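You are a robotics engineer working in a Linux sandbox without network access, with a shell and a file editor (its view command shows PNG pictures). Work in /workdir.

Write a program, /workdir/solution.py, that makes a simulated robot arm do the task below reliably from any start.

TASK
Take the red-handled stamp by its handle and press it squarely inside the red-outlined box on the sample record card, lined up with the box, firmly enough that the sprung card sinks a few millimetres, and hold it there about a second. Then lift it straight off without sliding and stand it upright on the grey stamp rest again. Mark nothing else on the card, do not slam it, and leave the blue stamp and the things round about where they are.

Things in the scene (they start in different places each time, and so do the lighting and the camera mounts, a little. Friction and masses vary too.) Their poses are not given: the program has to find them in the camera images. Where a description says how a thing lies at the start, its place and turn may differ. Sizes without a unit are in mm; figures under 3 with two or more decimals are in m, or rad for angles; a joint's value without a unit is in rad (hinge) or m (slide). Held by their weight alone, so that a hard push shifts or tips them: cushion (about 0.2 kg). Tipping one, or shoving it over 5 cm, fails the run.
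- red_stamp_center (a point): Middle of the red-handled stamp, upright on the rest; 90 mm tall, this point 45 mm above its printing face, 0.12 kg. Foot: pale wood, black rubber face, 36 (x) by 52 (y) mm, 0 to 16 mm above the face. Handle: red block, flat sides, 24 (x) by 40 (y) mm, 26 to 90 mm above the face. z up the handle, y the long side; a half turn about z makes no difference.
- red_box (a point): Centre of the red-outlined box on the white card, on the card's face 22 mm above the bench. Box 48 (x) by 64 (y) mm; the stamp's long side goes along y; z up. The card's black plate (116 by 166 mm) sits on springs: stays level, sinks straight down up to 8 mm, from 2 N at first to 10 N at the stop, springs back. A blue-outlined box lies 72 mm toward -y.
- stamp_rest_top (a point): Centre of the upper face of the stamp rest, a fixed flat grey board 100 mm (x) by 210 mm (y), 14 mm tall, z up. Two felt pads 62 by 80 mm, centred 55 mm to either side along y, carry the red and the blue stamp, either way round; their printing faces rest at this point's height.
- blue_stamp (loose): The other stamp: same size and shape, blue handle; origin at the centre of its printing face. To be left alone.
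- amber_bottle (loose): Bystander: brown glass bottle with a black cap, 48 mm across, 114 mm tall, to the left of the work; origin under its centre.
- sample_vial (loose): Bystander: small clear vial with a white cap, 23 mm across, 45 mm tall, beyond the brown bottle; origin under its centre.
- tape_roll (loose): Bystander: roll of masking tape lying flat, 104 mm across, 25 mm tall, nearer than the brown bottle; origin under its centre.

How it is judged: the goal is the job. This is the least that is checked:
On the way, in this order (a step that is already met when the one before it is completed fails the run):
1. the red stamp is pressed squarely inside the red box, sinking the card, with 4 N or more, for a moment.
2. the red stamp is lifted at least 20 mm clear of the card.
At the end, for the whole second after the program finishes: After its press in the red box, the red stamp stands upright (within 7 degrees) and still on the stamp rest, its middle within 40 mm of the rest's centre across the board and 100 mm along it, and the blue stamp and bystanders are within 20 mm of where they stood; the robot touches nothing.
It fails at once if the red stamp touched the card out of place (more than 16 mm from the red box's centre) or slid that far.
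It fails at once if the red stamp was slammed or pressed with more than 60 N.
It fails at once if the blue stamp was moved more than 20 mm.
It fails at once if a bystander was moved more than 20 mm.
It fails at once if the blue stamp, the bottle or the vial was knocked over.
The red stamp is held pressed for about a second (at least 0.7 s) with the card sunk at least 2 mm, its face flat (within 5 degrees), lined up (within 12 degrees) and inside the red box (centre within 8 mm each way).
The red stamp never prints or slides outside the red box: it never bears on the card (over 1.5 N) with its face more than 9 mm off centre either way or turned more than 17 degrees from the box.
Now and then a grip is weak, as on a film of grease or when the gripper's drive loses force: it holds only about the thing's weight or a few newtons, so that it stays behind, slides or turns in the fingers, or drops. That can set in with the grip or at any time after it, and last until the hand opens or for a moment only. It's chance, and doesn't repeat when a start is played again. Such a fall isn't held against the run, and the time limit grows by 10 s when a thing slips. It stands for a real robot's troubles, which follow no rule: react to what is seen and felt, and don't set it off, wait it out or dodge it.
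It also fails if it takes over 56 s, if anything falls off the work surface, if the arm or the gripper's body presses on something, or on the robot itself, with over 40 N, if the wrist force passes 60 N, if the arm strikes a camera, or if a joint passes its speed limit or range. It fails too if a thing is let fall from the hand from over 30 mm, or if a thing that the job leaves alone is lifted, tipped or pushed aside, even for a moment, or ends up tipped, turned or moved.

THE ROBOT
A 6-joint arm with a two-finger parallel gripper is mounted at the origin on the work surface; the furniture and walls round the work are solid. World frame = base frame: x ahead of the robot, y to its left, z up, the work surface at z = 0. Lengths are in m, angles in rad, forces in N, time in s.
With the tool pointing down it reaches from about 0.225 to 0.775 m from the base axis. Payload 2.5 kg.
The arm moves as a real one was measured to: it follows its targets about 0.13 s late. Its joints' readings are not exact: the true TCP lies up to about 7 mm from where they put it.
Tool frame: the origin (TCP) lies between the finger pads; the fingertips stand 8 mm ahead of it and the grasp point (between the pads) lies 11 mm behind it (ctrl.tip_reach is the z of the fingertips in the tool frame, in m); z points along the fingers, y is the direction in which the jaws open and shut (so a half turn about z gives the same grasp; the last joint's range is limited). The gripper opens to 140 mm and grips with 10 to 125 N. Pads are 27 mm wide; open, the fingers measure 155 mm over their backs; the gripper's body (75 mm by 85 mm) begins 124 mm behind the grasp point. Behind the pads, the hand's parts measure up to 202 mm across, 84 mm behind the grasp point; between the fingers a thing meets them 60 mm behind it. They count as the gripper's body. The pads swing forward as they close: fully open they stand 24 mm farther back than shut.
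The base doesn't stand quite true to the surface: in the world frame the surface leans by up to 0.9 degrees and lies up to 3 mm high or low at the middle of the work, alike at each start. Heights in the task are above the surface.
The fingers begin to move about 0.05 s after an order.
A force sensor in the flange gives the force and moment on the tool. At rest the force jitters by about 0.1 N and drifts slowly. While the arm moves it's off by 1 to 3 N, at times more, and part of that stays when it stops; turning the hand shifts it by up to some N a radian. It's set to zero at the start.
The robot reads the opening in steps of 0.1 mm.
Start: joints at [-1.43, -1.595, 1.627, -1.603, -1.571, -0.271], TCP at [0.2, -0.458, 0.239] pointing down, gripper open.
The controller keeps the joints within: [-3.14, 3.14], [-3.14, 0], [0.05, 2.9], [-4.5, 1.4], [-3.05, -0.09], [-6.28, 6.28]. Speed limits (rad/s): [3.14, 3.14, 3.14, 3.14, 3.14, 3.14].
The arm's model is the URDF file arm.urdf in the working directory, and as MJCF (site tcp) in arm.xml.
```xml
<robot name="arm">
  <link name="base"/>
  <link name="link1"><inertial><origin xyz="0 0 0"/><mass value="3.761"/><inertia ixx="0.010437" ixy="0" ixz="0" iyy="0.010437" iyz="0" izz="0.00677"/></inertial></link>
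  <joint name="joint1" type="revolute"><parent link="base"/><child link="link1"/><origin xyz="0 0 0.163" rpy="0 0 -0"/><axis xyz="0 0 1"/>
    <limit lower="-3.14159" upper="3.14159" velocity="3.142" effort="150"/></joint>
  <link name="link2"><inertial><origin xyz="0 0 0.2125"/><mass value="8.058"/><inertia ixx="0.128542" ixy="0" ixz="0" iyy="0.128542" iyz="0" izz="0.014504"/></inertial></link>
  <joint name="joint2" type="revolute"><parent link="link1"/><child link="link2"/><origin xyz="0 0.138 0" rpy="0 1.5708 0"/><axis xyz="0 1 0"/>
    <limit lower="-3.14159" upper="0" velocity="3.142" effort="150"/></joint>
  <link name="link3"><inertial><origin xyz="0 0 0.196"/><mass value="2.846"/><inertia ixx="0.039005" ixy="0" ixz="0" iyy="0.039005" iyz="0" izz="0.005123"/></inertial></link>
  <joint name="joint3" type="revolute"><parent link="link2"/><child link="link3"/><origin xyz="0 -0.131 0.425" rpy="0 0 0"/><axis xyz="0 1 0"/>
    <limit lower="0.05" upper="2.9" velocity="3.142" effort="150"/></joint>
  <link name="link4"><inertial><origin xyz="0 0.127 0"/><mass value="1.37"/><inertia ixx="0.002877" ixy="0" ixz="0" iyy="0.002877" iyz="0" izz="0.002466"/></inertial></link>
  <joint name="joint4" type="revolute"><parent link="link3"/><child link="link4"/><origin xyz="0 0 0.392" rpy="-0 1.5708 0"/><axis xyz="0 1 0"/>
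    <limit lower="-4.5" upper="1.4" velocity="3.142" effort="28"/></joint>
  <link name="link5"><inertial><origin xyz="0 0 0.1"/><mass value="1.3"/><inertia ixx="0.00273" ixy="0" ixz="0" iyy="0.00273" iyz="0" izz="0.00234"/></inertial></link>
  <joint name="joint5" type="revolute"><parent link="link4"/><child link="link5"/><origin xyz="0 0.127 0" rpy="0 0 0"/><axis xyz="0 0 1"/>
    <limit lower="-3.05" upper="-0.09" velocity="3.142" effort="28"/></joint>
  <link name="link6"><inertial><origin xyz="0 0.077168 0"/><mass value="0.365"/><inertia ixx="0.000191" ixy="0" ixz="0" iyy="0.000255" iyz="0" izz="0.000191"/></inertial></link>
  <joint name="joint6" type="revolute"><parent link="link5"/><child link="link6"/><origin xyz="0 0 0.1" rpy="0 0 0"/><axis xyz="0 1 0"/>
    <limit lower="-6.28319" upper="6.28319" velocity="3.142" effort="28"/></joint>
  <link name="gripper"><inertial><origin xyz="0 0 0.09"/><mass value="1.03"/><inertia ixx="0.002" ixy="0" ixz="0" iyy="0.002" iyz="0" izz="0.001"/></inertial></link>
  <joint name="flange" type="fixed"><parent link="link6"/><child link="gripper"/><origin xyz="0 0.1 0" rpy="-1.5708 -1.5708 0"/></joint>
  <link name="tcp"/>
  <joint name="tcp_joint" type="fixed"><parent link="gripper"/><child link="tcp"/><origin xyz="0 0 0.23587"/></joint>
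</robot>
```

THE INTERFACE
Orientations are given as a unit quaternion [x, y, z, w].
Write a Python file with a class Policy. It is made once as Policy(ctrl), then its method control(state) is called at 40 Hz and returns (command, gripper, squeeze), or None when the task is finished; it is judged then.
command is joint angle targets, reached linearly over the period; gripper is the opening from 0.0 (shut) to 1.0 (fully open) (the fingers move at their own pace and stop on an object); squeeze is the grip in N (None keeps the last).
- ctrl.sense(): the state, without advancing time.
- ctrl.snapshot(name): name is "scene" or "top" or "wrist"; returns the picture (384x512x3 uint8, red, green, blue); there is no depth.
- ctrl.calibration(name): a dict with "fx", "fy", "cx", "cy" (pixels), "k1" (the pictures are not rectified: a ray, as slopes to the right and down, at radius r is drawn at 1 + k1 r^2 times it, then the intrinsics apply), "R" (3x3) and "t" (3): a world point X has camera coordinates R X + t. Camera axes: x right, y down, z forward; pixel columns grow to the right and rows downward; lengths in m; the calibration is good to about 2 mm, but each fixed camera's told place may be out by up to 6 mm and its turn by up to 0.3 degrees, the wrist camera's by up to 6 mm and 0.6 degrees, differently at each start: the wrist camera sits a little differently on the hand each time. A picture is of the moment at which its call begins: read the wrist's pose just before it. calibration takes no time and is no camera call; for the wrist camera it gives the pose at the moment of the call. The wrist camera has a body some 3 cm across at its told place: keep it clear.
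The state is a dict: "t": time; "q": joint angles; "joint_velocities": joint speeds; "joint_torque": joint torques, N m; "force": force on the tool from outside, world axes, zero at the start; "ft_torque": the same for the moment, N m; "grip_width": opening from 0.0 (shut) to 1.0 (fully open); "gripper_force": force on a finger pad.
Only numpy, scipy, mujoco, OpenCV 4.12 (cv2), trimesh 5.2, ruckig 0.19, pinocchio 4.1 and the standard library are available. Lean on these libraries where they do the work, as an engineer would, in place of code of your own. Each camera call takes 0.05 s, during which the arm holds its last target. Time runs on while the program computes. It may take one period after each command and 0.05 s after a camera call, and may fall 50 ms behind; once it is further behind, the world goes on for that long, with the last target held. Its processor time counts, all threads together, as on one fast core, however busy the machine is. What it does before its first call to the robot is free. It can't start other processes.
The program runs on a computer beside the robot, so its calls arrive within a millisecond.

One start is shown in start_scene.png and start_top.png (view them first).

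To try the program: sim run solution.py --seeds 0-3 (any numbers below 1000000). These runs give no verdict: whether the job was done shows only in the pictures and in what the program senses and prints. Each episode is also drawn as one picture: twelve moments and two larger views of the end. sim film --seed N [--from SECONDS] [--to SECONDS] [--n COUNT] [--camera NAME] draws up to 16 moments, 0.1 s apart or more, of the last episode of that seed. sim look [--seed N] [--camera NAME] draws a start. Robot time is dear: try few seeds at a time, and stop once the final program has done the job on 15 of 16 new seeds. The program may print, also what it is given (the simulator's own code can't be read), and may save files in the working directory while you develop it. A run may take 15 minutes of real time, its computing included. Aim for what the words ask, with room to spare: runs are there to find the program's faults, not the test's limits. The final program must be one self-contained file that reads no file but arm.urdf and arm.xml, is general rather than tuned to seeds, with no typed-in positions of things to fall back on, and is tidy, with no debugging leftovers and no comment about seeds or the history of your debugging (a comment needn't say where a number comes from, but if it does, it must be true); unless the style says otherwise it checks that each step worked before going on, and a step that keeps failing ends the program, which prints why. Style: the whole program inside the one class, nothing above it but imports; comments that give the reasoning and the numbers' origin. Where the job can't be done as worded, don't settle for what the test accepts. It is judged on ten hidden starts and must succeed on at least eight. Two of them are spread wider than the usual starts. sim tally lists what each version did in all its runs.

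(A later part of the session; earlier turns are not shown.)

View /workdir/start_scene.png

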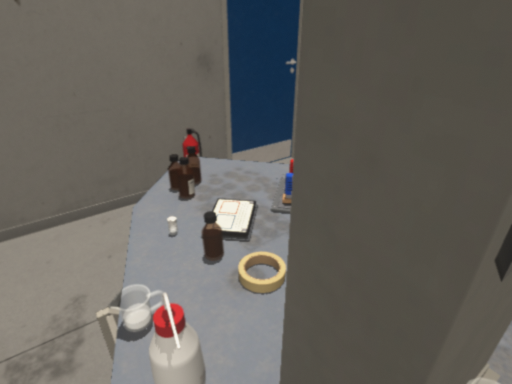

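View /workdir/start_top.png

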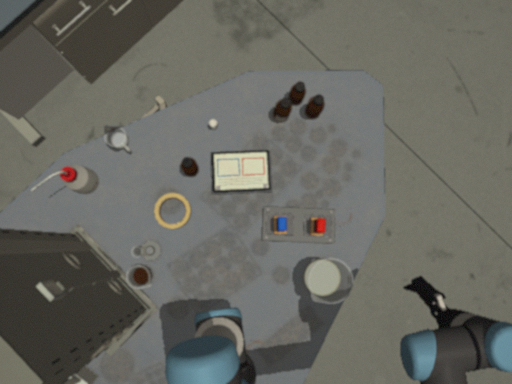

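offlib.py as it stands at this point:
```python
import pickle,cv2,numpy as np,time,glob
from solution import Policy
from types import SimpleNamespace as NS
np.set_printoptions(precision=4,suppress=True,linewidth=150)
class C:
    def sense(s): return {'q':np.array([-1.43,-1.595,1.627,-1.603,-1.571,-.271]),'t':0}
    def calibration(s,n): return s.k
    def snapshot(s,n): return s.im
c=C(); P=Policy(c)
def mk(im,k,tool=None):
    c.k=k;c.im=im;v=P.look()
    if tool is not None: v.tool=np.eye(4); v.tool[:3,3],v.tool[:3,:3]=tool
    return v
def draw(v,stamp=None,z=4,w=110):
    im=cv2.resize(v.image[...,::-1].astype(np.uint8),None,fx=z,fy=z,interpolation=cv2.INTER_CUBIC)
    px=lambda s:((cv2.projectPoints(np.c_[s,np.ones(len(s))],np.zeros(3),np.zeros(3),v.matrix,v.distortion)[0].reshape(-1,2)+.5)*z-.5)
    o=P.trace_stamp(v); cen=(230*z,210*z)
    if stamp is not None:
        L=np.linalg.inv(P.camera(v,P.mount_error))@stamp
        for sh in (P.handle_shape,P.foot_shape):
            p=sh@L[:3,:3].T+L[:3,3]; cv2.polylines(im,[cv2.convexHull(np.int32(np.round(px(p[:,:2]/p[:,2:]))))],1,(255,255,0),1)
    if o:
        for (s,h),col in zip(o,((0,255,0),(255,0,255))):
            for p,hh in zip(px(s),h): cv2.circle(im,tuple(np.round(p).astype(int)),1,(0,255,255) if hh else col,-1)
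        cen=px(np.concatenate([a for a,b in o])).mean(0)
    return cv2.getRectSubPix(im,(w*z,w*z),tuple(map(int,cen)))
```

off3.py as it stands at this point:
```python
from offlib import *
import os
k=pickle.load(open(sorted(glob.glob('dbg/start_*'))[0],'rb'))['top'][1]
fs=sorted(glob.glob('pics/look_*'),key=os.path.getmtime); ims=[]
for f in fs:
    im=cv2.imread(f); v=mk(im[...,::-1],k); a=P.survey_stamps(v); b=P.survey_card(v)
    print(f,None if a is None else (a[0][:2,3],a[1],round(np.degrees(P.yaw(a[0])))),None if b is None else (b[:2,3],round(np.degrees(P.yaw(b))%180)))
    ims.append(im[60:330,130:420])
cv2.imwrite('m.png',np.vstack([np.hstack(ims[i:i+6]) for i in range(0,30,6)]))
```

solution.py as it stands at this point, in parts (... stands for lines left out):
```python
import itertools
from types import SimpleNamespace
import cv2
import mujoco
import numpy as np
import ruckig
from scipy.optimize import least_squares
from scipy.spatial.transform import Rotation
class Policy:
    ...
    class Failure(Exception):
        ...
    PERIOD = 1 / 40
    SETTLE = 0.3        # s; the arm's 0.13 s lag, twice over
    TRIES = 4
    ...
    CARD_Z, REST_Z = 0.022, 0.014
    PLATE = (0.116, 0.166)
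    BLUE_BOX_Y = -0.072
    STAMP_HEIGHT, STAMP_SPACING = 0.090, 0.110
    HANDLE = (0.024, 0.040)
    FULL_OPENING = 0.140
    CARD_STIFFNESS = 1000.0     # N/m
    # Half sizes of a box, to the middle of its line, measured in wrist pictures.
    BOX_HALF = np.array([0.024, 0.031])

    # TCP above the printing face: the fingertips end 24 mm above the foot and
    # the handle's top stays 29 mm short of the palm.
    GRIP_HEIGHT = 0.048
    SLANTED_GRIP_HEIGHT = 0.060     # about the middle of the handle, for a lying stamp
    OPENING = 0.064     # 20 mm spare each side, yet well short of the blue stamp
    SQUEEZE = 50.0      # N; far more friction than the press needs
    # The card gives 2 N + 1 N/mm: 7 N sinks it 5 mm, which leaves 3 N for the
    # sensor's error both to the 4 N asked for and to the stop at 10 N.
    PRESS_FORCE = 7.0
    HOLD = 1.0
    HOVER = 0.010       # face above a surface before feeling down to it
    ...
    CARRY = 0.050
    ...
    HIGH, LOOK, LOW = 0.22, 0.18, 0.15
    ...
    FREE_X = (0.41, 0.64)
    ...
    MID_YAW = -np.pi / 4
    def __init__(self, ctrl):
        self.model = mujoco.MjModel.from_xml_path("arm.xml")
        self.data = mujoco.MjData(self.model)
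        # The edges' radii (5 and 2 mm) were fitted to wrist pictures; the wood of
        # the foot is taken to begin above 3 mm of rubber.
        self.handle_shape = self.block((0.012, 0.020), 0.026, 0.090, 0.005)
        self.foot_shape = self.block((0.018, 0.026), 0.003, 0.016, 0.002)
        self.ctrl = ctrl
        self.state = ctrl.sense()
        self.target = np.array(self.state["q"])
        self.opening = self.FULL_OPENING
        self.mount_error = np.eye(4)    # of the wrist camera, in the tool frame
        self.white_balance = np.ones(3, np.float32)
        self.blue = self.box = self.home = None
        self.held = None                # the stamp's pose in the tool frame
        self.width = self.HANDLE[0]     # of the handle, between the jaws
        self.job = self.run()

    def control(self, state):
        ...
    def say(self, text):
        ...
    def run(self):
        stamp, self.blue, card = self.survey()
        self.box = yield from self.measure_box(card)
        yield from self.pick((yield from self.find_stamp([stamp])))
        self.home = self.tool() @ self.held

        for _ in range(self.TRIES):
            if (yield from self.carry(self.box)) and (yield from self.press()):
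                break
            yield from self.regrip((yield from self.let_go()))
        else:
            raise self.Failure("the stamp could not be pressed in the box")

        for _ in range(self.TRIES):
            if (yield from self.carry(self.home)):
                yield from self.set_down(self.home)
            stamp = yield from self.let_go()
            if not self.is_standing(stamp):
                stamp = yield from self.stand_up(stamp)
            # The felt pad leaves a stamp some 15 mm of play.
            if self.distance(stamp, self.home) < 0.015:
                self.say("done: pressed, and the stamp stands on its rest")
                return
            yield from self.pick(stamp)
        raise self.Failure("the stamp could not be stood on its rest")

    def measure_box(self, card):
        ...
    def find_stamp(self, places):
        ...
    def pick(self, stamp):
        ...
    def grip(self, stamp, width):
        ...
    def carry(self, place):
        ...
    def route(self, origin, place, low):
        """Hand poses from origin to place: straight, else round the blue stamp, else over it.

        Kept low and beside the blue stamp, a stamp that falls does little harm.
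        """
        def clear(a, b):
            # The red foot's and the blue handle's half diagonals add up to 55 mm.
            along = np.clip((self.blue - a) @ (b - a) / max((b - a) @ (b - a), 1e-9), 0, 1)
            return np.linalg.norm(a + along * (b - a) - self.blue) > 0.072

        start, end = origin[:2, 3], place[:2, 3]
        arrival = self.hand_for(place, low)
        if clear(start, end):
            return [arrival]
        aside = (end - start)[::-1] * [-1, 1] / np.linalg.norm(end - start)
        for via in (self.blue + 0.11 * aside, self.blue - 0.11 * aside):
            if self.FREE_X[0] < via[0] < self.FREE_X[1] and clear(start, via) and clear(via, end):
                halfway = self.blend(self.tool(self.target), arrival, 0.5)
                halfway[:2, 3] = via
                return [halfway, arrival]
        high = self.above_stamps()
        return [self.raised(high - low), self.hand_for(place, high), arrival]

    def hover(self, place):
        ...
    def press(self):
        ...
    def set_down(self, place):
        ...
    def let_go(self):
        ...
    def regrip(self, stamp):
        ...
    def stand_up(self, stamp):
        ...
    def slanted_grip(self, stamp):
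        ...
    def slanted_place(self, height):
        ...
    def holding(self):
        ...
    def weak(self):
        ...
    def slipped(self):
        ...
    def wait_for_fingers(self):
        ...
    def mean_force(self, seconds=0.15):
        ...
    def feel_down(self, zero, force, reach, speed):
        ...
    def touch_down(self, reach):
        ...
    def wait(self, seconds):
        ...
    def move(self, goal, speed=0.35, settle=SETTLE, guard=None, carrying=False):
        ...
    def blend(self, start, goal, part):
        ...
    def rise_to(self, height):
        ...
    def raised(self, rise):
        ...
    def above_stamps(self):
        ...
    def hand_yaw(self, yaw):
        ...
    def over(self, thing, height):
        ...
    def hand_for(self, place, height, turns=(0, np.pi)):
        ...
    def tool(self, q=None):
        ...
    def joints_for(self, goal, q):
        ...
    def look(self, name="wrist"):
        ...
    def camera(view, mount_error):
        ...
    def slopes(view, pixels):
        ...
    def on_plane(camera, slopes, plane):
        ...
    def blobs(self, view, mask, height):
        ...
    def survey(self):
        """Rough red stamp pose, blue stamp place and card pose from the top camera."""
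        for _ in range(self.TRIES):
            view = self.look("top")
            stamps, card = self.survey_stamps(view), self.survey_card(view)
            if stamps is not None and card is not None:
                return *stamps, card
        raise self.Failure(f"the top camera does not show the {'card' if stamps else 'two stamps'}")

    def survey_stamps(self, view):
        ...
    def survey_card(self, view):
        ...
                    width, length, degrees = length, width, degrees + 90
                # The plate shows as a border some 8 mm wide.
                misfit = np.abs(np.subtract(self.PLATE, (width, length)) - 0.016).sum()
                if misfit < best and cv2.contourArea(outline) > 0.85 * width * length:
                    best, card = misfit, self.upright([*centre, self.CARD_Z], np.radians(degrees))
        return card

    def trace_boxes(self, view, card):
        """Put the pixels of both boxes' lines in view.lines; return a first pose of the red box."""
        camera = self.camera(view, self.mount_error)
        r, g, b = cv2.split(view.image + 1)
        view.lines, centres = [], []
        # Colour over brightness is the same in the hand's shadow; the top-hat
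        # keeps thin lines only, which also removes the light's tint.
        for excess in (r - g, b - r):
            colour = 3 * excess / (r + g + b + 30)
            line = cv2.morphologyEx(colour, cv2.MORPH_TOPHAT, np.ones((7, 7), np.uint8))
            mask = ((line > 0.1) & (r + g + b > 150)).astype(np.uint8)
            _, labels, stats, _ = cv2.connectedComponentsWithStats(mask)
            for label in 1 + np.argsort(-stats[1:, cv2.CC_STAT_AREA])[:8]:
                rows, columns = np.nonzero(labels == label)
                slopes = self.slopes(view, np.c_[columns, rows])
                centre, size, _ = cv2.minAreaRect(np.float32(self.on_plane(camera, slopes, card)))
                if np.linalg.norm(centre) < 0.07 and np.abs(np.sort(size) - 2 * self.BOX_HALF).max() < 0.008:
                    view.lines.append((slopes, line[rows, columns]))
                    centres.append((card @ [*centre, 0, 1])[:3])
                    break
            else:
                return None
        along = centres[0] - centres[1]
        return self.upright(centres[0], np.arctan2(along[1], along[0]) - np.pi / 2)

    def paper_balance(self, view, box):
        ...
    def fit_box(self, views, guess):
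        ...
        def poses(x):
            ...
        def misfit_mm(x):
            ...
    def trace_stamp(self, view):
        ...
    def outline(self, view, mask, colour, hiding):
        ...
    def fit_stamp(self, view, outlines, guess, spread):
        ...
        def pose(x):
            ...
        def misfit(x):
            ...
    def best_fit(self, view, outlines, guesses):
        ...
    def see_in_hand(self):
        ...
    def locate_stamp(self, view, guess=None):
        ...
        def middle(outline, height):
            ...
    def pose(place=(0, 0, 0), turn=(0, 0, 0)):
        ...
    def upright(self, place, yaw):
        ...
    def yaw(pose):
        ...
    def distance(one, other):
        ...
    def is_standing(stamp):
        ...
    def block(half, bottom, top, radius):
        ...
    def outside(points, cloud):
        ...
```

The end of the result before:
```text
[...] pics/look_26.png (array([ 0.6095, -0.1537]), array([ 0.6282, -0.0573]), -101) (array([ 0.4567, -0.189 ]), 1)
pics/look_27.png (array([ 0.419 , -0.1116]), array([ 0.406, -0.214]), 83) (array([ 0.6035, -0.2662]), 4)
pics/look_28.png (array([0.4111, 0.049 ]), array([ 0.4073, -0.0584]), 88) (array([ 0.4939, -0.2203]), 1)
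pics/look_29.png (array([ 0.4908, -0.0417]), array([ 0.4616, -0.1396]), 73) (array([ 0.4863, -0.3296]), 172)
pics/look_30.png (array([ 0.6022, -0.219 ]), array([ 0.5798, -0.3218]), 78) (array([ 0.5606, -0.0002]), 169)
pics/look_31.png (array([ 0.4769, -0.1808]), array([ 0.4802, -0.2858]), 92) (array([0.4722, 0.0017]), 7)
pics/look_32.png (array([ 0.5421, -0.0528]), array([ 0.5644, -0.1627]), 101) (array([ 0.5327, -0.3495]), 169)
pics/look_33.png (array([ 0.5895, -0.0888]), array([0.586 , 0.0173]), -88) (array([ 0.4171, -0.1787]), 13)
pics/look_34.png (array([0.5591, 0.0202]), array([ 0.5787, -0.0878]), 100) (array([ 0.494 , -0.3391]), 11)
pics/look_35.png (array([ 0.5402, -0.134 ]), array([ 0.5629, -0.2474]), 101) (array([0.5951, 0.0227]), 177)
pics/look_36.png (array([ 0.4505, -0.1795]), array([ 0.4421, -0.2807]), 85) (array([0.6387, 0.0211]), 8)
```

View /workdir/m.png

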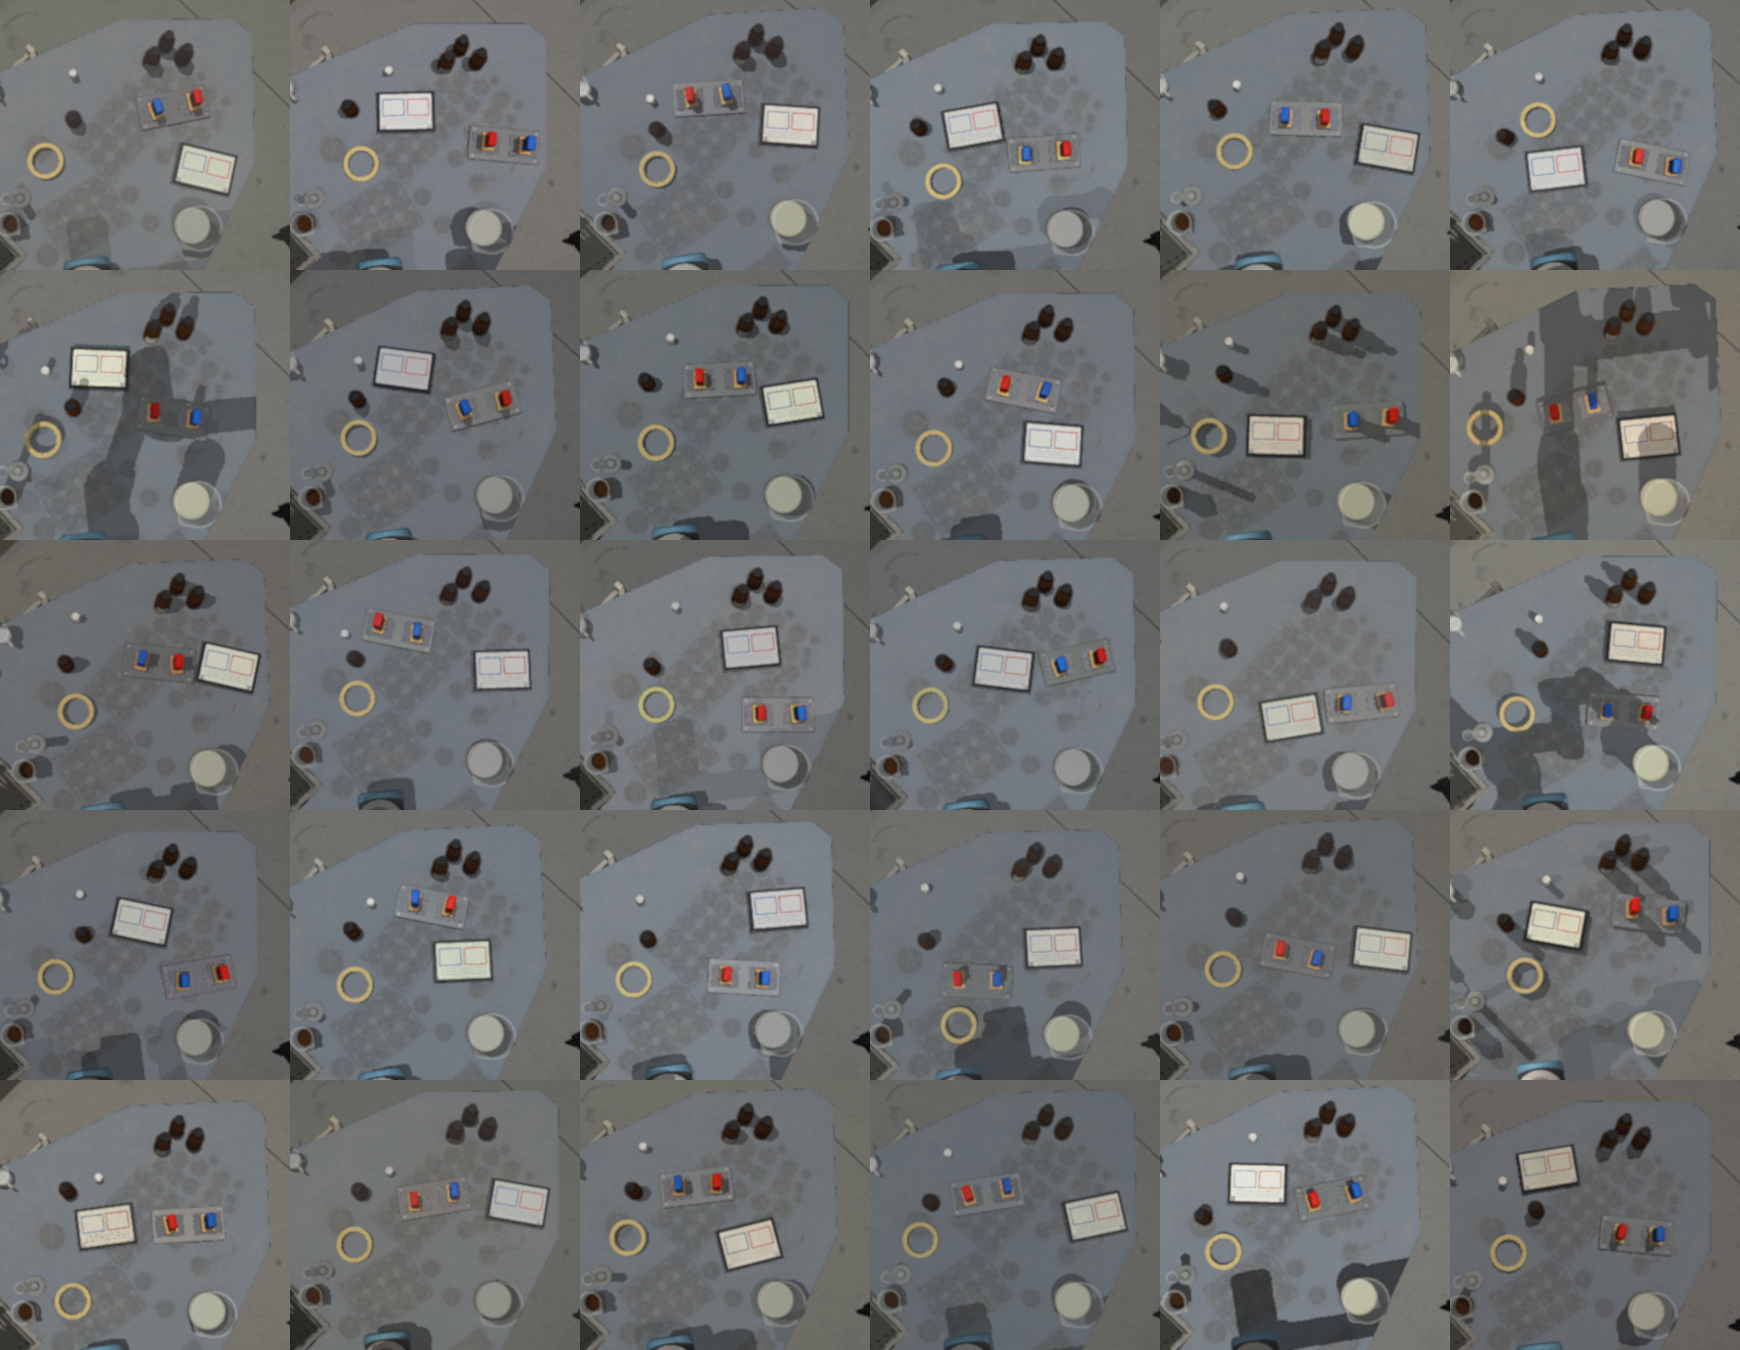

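```bash
cd /workdir; python3 - <<'E'
s=open('solution.py').read()
def between(a,b,new):
    global s
    i=s.index(a); j=s.index(b,i); s=s[:i]+new+s[j:]
def rep(a,b):
    global s
    assert s.count(a)==1,a; s=s.replace(a,b)
between("        def clear(a, b):","        start, end = origin",'''        def clear(a, b):
            # The red foot's half diagonal is 32 mm, the blue handle's 23 mm.
            things = np.vstack([self.blue, self.bottles])
            along = np.clip((things - a) @ (b - a) / max((b - a) @ (b - a), 1e-9), 0, 1)
            gaps = np.linalg.norm(a + along[:, None] * (b - a) - things, axis=1)
            return gaps[0] > 0.072 and gaps.min() > 0.06

''')
rep("straight, else round the blue stamp, else over it.","straight, else round the blue stamp, else over all.")
rep("stamp, self.blue, card = self.survey()","stamp, self.blue, card, self.bottles = self.survey()")
rep("self.blue = self.box = self.home = None","self.blue = self.bottles = self.box = self.home = None")
rep("return *stamps, card\n","return *stamps, card, self.survey_bottles(view, card)\n")
rep("Rough red stamp pose, blue stamp place and card pose from","Rough red stamp pose, blue stamp place, card pose and bottles from")
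rep("    def trace_boxes(",'''    def survey_bottles(self, view, card):
        """Places covered by brown bottles. A shadow taken for one only costs a higher route."""
        bench = np.median(view.image[96:288, 128:384], axis=(0, 1))
        r, g, b = cv2.split(view.image / bench)
        # Shadows dim all colours alike; brown glass takes more of the blue.
        dark = np.uint8((g < 0.3) | (g < 0.75) & (b < 0.88 * r) & (r < 0.8))
        rows, columns = np.nonzero(cv2.morphologyEx(dark, cv2.MORPH_OPEN, np.ones((7, 7)))[::2, ::2])
        if len(rows) == 0:
            return np.zeros((0, 2))
        halfway_up = self.pose([0, 0, 0.06])
        return self.on_plane(view.told, self.slopes(view, 2 * np.c_[columns, rows]), halfway_up)

    def trace_boxes(''')
rep("survey_bottles(self, view, card)","survey_bottles(self, view)");rep("survey_bottles(view, card)","survey_bottles(view)")
rep("OPENING = 0.064     # 20 mm spare each side, yet well short of the blue stamp","OPENING = 0.058     # 17 mm spare each side, yet well short of the neighbours")
rep("high = self.above_stamps()\n","high = self.above_stamps() + 0.01    # the bottle is 10 mm taller still\n")
open('solution.py','w').write(s)
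E
cat > off3.py <<'E'
from offlib import *
import os
k=pickle.load(open(sorted(glob.glob('dbg/start_*'))[0],'rb'))['top'][1]
fs=sorted(glob.glob('pics/look_*'),key=os.path.getmtime); ims=[]
for f in fs:
    im=cv2.imread(f); v=mk(im[...,::-1],k); (st,P.blue),cd=P.survey_stamps(v),P.survey_card(v); P.bottles=P.survey_bottles(v)
    px=lambda p,z:np.int32(cv2.projectPoints(np.c_[p,np.full(len(p),z)],cv2.Rodrigues(k['R'])[0],k['t'],v.matrix,v.distortion)[0].reshape(-1,2))
    for p in px(P.bottles,.06): im[p[1]%384,p[0]%512]=(0,255,0)
    cd[:2,3]+=[.018,-.036]; P.box=cd; h=P.over(st,.062); P.held=np.linalg.inv(h)@st; P.target=np.array([-.5,-1.5,1.8,-1.87,-1.57,0])
    r=P.route(st,cd,.072); pts=[st[:2,3]]+[g[:2,3] for g in r[len(r)//3:]]
    cv2.polylines(im,[px(np.array(pts),.08)],0,(0,0,255) if len(r)==3 else (0,255,255))
    ims.append(im[60:330,130:420])
cv2.imwrite('m.png',np.vstack([np.hstack(ims[i:i+6]) for i in range(0,30,6)]))
E
python3 off3.py
```

View /workdir/m.png

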